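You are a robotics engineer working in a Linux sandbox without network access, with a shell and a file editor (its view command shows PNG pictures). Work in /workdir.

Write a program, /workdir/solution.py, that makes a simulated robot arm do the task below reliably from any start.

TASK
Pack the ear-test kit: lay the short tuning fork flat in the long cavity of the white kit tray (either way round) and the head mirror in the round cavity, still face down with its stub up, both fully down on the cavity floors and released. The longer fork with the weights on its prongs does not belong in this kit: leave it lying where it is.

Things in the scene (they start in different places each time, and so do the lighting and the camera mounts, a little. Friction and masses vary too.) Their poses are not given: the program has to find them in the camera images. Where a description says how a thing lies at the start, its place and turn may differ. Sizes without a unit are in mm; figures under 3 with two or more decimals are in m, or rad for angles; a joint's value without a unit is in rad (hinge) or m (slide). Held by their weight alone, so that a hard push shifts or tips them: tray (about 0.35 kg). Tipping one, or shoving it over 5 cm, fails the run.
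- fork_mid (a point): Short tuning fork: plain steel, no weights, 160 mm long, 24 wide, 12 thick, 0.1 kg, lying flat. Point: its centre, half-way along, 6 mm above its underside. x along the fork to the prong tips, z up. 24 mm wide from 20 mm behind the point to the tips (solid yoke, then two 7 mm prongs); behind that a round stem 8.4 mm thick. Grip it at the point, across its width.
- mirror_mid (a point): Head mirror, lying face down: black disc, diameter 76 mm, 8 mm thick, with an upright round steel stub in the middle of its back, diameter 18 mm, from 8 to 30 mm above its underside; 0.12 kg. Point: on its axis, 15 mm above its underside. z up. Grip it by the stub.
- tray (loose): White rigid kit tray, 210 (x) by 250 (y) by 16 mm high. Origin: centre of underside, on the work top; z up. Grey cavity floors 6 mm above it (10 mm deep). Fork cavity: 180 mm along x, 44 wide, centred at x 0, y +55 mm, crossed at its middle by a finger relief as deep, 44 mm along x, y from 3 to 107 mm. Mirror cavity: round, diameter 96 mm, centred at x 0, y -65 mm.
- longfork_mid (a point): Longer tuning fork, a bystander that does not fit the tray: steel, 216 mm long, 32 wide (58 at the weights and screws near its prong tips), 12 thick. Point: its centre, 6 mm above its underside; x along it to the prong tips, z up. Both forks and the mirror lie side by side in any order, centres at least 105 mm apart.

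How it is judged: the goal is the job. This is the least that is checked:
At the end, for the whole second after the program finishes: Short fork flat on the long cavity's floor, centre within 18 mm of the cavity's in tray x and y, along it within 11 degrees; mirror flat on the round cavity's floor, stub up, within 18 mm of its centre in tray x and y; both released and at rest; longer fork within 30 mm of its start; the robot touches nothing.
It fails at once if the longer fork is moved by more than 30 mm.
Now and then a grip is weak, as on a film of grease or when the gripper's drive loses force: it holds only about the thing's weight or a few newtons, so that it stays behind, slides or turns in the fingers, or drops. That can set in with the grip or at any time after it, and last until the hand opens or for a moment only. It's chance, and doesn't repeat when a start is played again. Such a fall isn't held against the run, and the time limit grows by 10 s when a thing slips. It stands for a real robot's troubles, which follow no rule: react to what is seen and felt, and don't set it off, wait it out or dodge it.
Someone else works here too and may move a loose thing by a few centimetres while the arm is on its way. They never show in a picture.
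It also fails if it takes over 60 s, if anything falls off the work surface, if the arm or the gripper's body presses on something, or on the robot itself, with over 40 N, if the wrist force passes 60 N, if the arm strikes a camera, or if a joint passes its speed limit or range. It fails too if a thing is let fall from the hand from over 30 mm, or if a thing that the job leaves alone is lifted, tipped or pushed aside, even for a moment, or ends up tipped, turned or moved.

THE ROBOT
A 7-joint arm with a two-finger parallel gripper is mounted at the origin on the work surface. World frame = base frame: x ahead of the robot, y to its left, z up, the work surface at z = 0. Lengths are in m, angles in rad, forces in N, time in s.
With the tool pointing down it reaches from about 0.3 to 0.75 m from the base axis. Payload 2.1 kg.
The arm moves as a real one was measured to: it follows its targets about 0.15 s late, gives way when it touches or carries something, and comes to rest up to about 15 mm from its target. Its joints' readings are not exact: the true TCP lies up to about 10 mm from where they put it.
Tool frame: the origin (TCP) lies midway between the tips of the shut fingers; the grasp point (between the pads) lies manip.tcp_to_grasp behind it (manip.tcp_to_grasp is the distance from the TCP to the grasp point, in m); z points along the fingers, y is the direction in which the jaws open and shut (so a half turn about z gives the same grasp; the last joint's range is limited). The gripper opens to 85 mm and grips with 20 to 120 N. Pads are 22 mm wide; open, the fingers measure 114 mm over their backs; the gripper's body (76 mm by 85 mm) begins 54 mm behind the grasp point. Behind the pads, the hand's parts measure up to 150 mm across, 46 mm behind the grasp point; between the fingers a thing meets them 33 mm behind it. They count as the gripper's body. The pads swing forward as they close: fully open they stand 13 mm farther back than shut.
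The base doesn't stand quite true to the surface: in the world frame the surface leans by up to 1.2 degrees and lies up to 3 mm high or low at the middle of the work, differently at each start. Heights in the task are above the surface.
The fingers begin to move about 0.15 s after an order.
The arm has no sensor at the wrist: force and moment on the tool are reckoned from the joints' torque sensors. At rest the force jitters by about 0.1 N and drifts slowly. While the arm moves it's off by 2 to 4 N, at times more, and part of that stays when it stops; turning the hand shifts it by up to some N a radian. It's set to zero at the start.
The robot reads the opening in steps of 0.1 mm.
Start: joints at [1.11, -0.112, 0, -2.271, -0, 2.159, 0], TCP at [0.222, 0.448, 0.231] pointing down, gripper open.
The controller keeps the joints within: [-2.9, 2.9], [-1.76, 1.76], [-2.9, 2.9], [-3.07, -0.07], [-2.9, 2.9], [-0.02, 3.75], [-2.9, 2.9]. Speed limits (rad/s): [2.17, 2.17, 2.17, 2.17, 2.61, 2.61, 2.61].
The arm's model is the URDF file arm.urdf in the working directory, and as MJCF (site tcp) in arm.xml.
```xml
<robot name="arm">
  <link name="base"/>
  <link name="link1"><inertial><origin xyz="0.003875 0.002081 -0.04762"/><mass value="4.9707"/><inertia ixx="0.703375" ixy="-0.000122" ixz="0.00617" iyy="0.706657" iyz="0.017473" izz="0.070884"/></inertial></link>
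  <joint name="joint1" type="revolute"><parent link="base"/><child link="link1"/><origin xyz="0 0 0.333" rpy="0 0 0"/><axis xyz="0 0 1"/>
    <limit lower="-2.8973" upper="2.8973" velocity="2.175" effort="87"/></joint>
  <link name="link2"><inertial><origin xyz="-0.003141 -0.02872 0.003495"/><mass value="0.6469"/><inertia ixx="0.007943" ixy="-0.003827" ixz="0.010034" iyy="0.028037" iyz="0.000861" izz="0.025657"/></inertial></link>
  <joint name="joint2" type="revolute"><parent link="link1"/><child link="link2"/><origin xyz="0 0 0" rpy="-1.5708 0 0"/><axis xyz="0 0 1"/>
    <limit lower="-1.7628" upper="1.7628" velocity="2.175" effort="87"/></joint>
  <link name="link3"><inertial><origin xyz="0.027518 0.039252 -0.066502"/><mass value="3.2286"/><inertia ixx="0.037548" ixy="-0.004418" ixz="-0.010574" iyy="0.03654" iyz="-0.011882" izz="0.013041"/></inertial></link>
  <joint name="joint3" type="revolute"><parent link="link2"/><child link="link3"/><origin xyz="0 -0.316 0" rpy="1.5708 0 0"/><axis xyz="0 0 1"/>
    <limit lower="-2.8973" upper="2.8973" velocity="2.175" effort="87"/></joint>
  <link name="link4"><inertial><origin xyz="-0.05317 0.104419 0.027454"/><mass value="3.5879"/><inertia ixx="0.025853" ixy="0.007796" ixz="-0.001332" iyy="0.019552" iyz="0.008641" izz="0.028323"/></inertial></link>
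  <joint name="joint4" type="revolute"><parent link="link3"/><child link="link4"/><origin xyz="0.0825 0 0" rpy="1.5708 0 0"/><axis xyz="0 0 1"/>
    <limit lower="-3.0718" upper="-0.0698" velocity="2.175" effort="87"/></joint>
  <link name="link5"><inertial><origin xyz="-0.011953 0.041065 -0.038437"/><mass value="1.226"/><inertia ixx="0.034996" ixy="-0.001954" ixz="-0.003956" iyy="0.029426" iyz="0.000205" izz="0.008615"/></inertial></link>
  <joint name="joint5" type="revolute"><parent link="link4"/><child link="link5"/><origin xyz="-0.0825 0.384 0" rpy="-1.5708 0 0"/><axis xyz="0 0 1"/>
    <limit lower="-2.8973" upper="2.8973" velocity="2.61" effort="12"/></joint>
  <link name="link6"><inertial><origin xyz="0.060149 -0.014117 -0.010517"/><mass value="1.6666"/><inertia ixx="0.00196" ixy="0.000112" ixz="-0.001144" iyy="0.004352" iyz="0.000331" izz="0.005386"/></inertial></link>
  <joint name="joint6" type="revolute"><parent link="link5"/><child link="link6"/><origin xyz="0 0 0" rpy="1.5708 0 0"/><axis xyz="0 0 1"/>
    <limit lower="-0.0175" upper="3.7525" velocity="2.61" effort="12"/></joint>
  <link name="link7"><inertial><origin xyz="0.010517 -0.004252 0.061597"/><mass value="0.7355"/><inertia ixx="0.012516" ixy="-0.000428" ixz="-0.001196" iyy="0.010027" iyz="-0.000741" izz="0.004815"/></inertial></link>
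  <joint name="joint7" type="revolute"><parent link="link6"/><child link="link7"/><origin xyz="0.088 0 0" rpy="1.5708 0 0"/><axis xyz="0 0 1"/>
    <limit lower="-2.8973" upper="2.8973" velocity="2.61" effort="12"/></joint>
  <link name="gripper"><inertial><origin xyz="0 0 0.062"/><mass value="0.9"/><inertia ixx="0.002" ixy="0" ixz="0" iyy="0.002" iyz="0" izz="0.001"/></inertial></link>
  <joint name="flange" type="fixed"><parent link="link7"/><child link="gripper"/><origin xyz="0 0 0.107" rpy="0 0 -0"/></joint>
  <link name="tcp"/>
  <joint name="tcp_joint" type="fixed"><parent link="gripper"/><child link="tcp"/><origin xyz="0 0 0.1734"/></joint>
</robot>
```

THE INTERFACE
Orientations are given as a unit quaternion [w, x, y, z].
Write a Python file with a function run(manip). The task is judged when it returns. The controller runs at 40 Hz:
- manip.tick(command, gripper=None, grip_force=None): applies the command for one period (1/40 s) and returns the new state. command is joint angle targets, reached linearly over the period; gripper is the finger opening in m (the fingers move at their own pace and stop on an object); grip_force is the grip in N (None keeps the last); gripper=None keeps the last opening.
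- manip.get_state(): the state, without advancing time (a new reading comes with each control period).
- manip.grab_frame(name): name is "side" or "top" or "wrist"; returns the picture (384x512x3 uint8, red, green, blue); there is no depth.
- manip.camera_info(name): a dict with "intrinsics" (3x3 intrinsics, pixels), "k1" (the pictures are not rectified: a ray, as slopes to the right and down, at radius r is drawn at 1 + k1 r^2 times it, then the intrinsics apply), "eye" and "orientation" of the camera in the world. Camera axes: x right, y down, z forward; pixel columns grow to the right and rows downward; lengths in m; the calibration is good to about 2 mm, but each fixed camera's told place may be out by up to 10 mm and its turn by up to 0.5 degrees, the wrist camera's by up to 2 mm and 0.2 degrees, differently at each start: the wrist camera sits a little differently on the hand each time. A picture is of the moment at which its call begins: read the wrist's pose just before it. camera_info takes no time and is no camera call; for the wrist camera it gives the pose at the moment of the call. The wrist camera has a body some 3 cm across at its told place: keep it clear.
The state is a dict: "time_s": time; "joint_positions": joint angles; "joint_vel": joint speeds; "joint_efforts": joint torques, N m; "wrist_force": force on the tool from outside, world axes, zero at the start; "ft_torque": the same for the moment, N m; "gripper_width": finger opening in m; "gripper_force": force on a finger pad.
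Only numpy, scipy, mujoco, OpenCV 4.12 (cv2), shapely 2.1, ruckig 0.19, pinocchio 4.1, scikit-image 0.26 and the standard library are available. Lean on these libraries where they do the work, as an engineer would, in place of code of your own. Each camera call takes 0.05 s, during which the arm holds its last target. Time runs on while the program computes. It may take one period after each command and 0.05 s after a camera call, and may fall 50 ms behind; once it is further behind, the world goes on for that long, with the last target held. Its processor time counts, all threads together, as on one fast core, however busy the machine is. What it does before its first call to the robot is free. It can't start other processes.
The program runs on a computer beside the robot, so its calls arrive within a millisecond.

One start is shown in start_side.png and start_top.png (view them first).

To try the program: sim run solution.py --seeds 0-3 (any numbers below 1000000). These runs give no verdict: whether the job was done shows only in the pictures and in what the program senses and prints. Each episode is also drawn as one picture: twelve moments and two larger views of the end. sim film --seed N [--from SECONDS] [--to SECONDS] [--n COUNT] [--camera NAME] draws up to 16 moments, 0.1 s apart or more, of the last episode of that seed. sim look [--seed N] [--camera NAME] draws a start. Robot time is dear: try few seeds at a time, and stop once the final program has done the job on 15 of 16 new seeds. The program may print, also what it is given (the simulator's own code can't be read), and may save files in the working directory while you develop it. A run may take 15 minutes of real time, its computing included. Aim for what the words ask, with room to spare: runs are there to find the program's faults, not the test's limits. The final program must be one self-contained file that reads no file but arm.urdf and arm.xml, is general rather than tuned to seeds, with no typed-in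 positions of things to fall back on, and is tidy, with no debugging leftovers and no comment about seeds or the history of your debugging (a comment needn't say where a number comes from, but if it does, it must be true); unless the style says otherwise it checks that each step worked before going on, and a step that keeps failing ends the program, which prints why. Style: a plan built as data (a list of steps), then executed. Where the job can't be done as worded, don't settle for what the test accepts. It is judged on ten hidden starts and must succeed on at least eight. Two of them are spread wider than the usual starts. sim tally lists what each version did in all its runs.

View /workdir/start_side.png

View /workdir/start_top.png

```bash
cd /workdir; ls -la; cat arm.xml; sim --help; nproc; python --version
```

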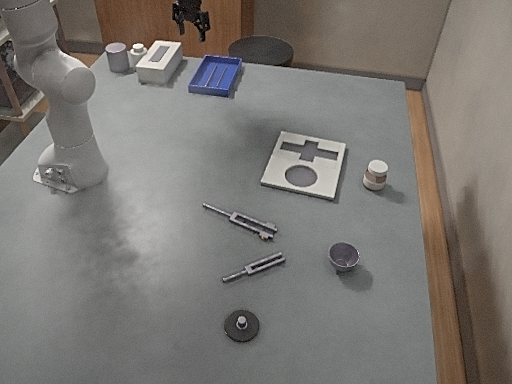

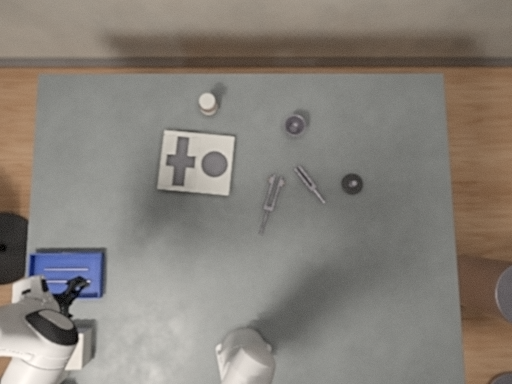

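```text
total 540
drwxr-xr-x  3 agent agent   4096 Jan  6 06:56 .
drwxr-xr-x 23 root  root    4096 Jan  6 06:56 ..
-rw-r--r--  1 agent agent   3563 Jan  1  1970 arm.urdf
-rw-r--r--  1 agent agent   2534 Jan  1  1970 arm.xml
drwxr-xr-x  2 agent agent   4096 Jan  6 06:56 pics
-rw-r--r--  1 agent agent 284273 Jan  1  1970 start_side.png
-rw-r--r--  1 agent agent 244580 Jan  1  1970 start_top.png
<mujoco model="arm">
  <compiler angle="radian" eulerseq="XYZ"/>
  <worldbody>
    <body name="link1" pos="0 0 0.333" euler="0 0 0">
      <joint name="joint1" axis="0 0 1" range="-2.8973 2.8973" armature="0.178"/>
      <inertial pos="0.003875 0.002081 -0.04762" mass="4.9707" fullinertia="0.703375 0.706657 0.070884 -0.000122 0.00617 0.017473"/>
      <body name="link2" pos="0 0 0" euler="-1.5708 0 0">
        <joint name="joint2" axis="0 0 1" range="-1.7628 1.7628" armature="0.224"/>
        <inertial pos="-0.003141 -0.02872 0.003495" mass="0.6469" fullinertia="0.007943 0.028037 0.025657 -0.003827 0.010034 0.000861"/>
        <body name="link3" pos="0 -0.316 0" euler="1.5708 0 0">
          <joint name="joint3" axis="0 0 1" range="-2.8973 2.8973" armature="0.163"/>
          <inertial pos="0.027518 0.039252 -0.066502" mass="3.2286" fullinertia="0.037548 0.03654 0.013041 -0.004418 -0.010574 -0.011882"/>
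          <body name="link4" pos="0.0825 0 0" euler="1.5708 0 0">
            <joint name="joint4" axis="0 0 1" range="-3.0718 -0.0698" armature="0.0147"/>
            <inertial pos="-0.05317 0.104419 0.027454" mass="3.5879" fullinertia="0.025853 0.019552 0.028323 0.007796 -0.001332 0.008641"/>
            <body name="link5" pos="-0.0825 0.384 0" euler="-1.5708 0 0">
              <joint name="joint5" axis="0 0 1" range="-2.8973 2.8973" armature="0.0793"/>
              <inertial pos="-0.011953 0.041065 -0.038437" mass="1.226" fullinertia="0.034996 0.029426 0.008615 -0.001954 -0.003956 0.000205"/>
              <body name="link6" pos="0 0 0" euler="1.5708 0 0">
                <joint name="joint6" axis="0 0 1" range="-0.0175 3.7525" armature="0.0414"/>
                <inertial pos="0.060149 -0.014117 -0.010517" mass="1.6666" fullinertia="0.00196 0.004352 0.005386 0.000112 -0.001144 0.000331"/>
                <body name="link7" pos="0.088 0 0" euler="1.5708 0 0">
                  <joint name="joint7" axis="0 0 1" range="-2.8973 2.8973" armature="0.0268"/>
                  <inertial pos="0.010517 -0.004252 0.061597" mass="0.7355" fullinertia="0.012516 0.010027 0.004815 -0.000428 -0.001196 -0.000741"/>
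                  <body name="gripper" pos="0 0 0.107" euler="0 0 -0">
                    <inertial pos="0 0 0.062" mass="0.9" diaginertia="0.002 0.002 0.001"/>
                    <site name="tcp" pos="0 0 0.1734"/>
                  </body>
                </body>
              </body>
            </body>
          </body>
        </body>
      </body>
    </body>
  </worldbody>
</mujoco>usage: sim [-h] {run,look,film,tally} ...

positional arguments:
  {run,look,film,tally}

options:
  -h, --help            show this help message and exit
4
Python 3.13.15
```

```bash
cd /workdir; sim run --help; sim look --help; sim film --help; sim tally; for s in 0 1 2 3 4 5; do sim look --seed $s; done; ls pics
```

```text
usage: sim run [-h] [--seeds SEEDS] [--film] program

positional arguments:
  program

options:
  -h, --help     show this help message and exit
  --seeds SEEDS
  --film
usage: sim look [-h] [--seed SEED] [--camera CAMERA]

options:
  -h, --help       show this help message and exit
  --seed SEED
  --camera CAMERA
usage: sim film [-h] [--seed SEED] [--from START] [--to STOP] [--n N]
                [--camera CAMERA]

options:
  -h, --help       show this help message and exit
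  --seed SEED
  --from START
  --to STOP
  --n N
  --camera CAMERA
no runs yet
picture: /workdir/pics/look_1.png
picture: /workdir/pics/look_2.png
picture: /workdir/pics/look_3.png
picture: /workdir/pics/look_4.png
picture: /workdir/pics/look_5.png
picture: /workdir/pics/look_6.png
look_1.png
look_2.png
look_3.png
look_4.png
look_5.png
look_6.png
```

```bash
cd /workdir; for s in 6 7 8 9 10 11; do sim look --seed $s; done; python -c "
import cv2,numpy as np
for i in range(1,13): print(cv2.imread(f'pics/look_{i}.png').shape)
"
```

View /workdir/pics/look_1.png

```text
picture: /workdir/pics/look_7.png
picture: /workdir/pics/look_8.png
picture: /workdir/pics/look_9.png
picture: /workdir/pics/look_10.png
picture: /workdir/pics/look_11.png
picture: /workdir/pics/look_12.png
(384, 512, 3)
(384, 512, 3)
(384, 512, 3)
(384, 512, 3)
(384, 512, 3)
(384, 512, 3)
(384, 512, 3)
(384, 512, 3)
(384, 512, 3)
(384, 512, 3)
(384, 512, 3)
(384, 512, 3)
```

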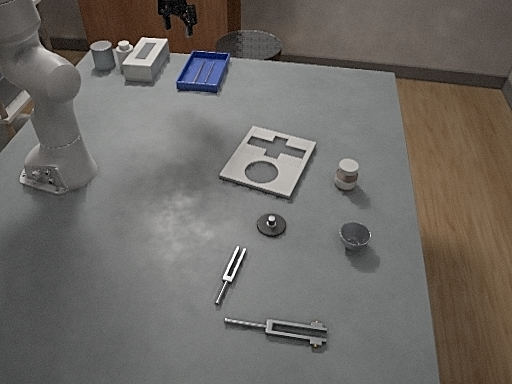

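```bash
cd /workdir; for s in 0 1 2 3 4 5 6 7 8 9 10 11; do sim look --seed $s --camera top; done >/dev/null; sim look --seed 0 --camera wrist; python -c "
import cv2,numpy as np
for n,o in (('s',1),('t',13)):
  ims=[cv2.imread(f'pics/look_{i}.png') for i in range(o,o+12)]
  cv2.imwrite(f'/tmp/{n}.png',np.vstack([np.hstack(ims[r*4:r*4+4]) for r in range(3)]))
"
```

View /tmp/s.png

View /tmp/t.png

View /workdir/pics/look_25.png

```text
picture: /workdir/pics/look_25.png
```

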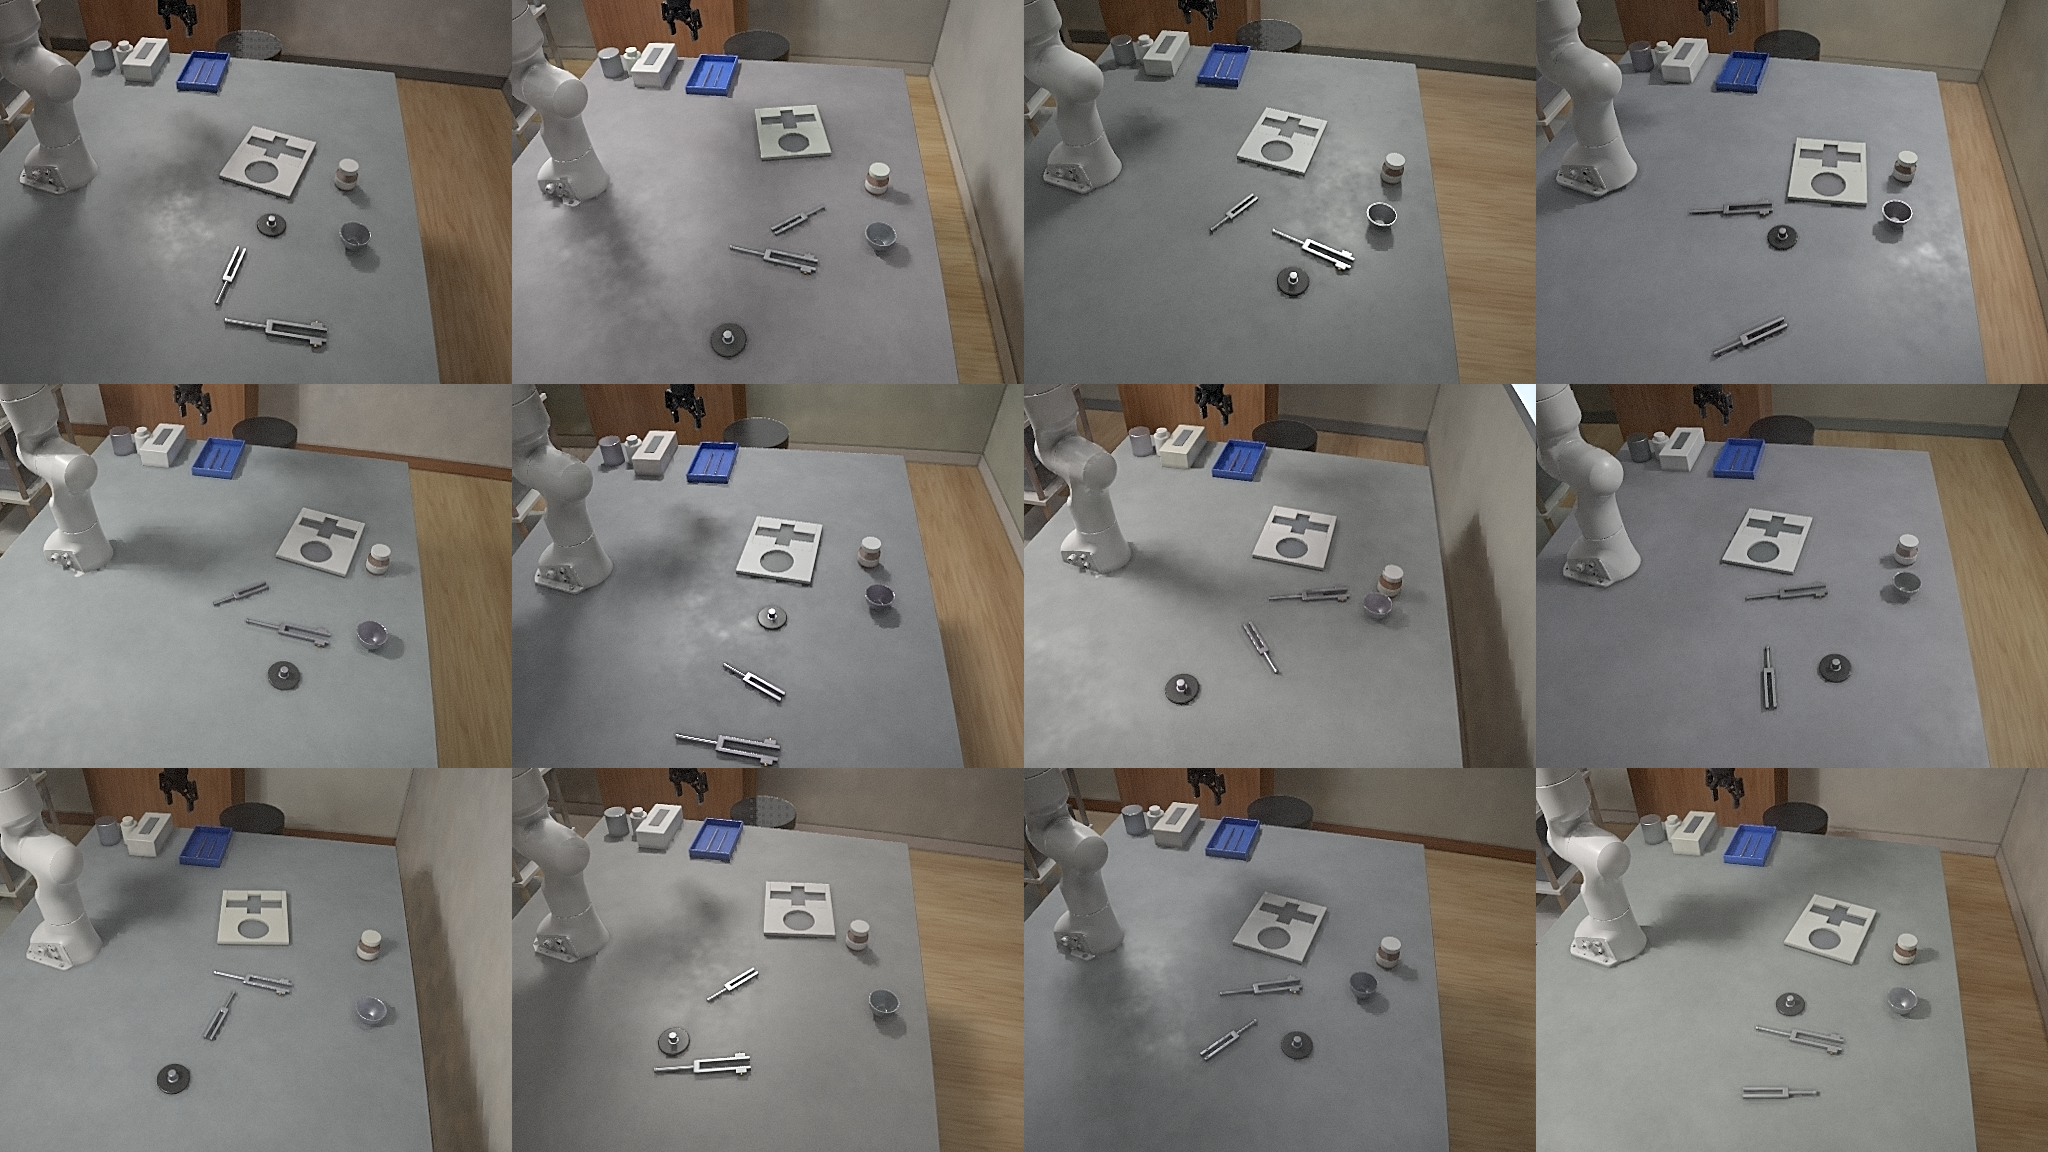

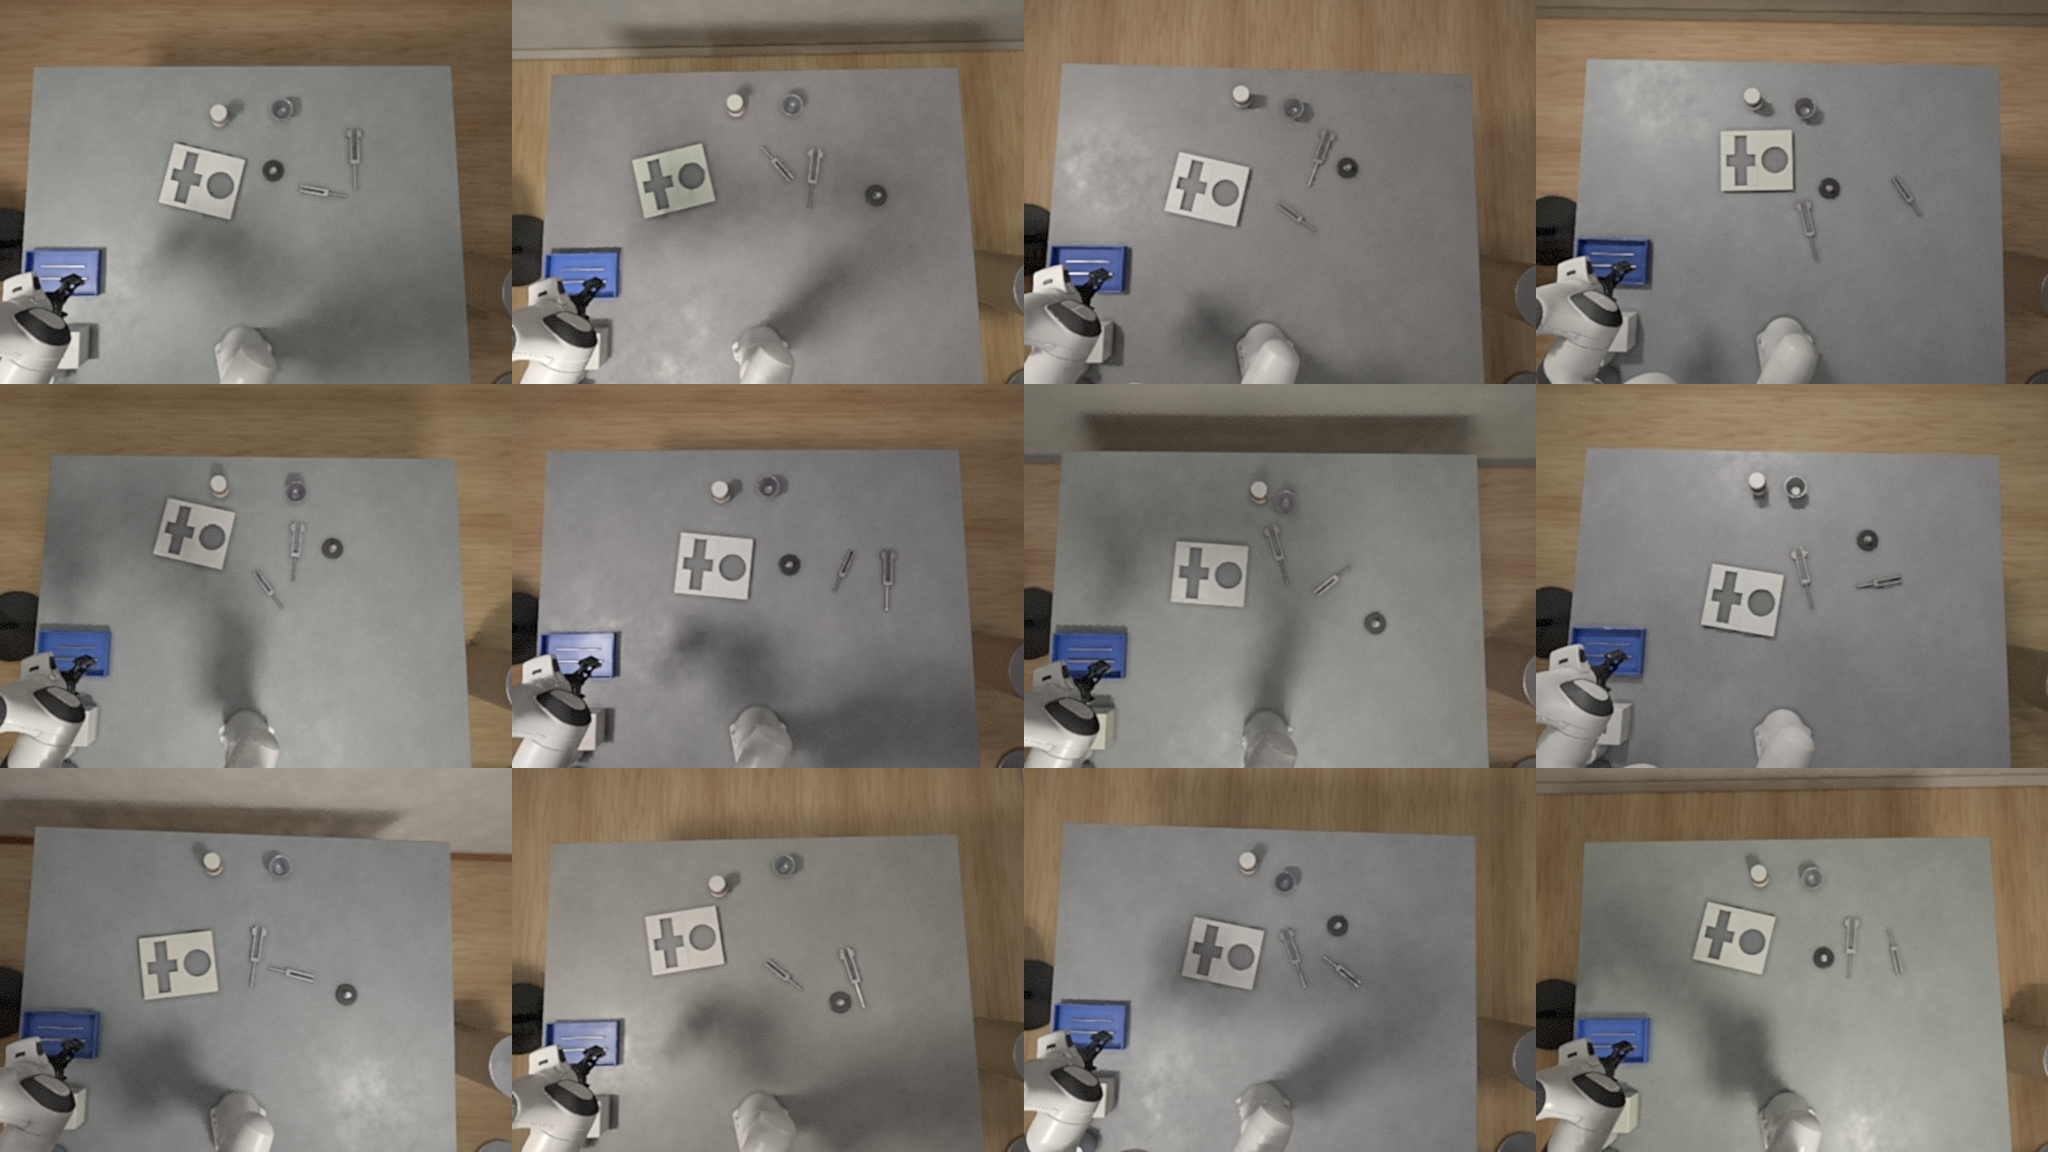

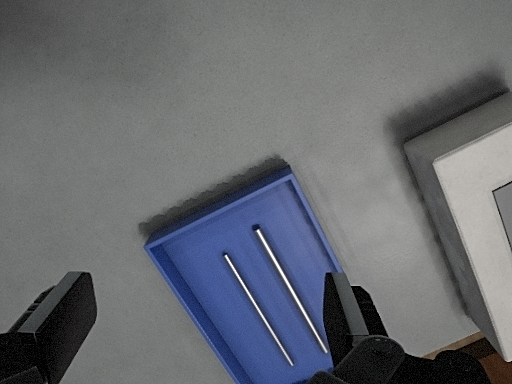

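```bash
cd /workdir; mkdir -p dev data; cat > dev/probe0.py <<'E'
import numpy as np, pickle, mujoco, time, os
from scipy.spatial.transform import Rotation as Rot
def run(manip):
    m=mujoco.MjModel.from_xml_path('arm.xml'); d=mujoco.MjData(m)
    s=manip.get_state(); print(s, manip.tcp_to_grasp, [a for a in dir(manip) if not a.startswith('_')])
    d.qpos[:]=s['joint_positions']; mujoco.mj_kinematics(m,d)
    p=d.site_xpos[0].copy(); R=d.site_xmat[0].reshape(3,3).copy(); print(p,R)
    out={}
    for c in ('side','top','wrist'):
        i=manip.camera_info(c); print(c,i); out[c]=(i,manip.grab_frame(c))
    i=out['wrist'][0]; Rc=Rot.from_quat(i['orientation'],scalar_first=True).as_matrix()
    print(R.T@(np.array(i['eye'])-p), R.T@Rc)
    pickle.dump(out,open(f'data/start_{time.time():.2f}.pkl','wb'))
E
sim run dev/probe0.py --seeds 0; ls data
```

```text
seed 0: ran (1.45 s)
  peaks (forces smoothed over 0.04 s; joint_speed as a share of its limit): {'wrist_N': 0.05, 'joint_speed': 0.0}
  printed:
    {'time_s': 0.0, 'joint_positions': array([ 1.10999860e+00, -1.12083915e-01,  3.02196971e-06, -2.27227522e+00,
           -2.21955434e-08,  2.15902113e+00,  2.70379156e-06]), 'joint_vel': array([-0.00203128, -0.00078124, -0.00189086, -0.00047726,  0.00032377,
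            0.00317113,  0.00038953]), 'joint_efforts': array([ -0.13962735, -26.53263184,  -0.27651763,  22.62636143,
             0.57491866,   2.51336328,   0.04804101]), 'wrist_force': array([0., 0., 0.]), 'ft_torque': array([-0.00354998, -0.00229626, -0.00533974]), 'gripper_force': 0.0, 'gripper_width': 0.085344} 0.0187 ['IKError', 'camera_info', 'get_state', 'grab_frame', 'tcp_to_grasp', 'tick']
    [0.22205    0.44729481 0.23087277] [[ 4.44661446e-01  8.95698566e-01 -5.26550243e-04]
     [ 8.95697956e-01 -4.44661758e-01 -1.04504065e-03]
     [-1.17017817e-03 -6.94069022e-06 -9.99999315e-01]]
    side {'intrinsics': array([[432.57518718,   0.        , 251.36600715],
           [  0.        , 432.57518718, 190.03650682],
           [  0.        ,   0.        ,   1.        ]]), 'k1': -0.08593343330286357, 'eye': array([ 0.6483404 , -0.8336364 ,  0.83659612]), 'orientation': array([-0.38825835,  0.91827774,  0.07238738, -0.02795555])}
    top {'intrinsics': array([[340.93936587,   0.        , 251.8904794 ],
           [  0.        , 340.93936587, 189.38725031],
           [  0.        ,   0.        ,   1.        ]]), 'k1': 0.002447001782303014, 'eye': array([ 0.42174579, -0.04025263,  1.18295525]), 'orientation': array([ 0.03652438, -0.70254569,  0.71005618, -0.03026113])}
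    wrist {'intrinsics': array([[404.67661951,   0.        , 260.15876023],
           [  0.        , 404.67661951, 190.25800751],
           [  0.        ,   0.        ,   1.        ]]), 'k1': -0.07363018835563817, 'eye': array([0.16836058, 0.38224334, 0.37389491]), 'orientation': array([0.03714469, 0.22484392, 0.96081456, 0.15780006])}
    [-0.08230744 -0.01916463 -0.14292579] [[-9.73065763e-04  9.47063296e-01  3.21045426e-01]
     [-9.99999436e-01 -1.05820104e-03  9.06979025e-05]
     [ 4.25627257e-04 -3.21045157e-01  9.47063792e-01]]
1 run
start_1799218681.47.pkl
```

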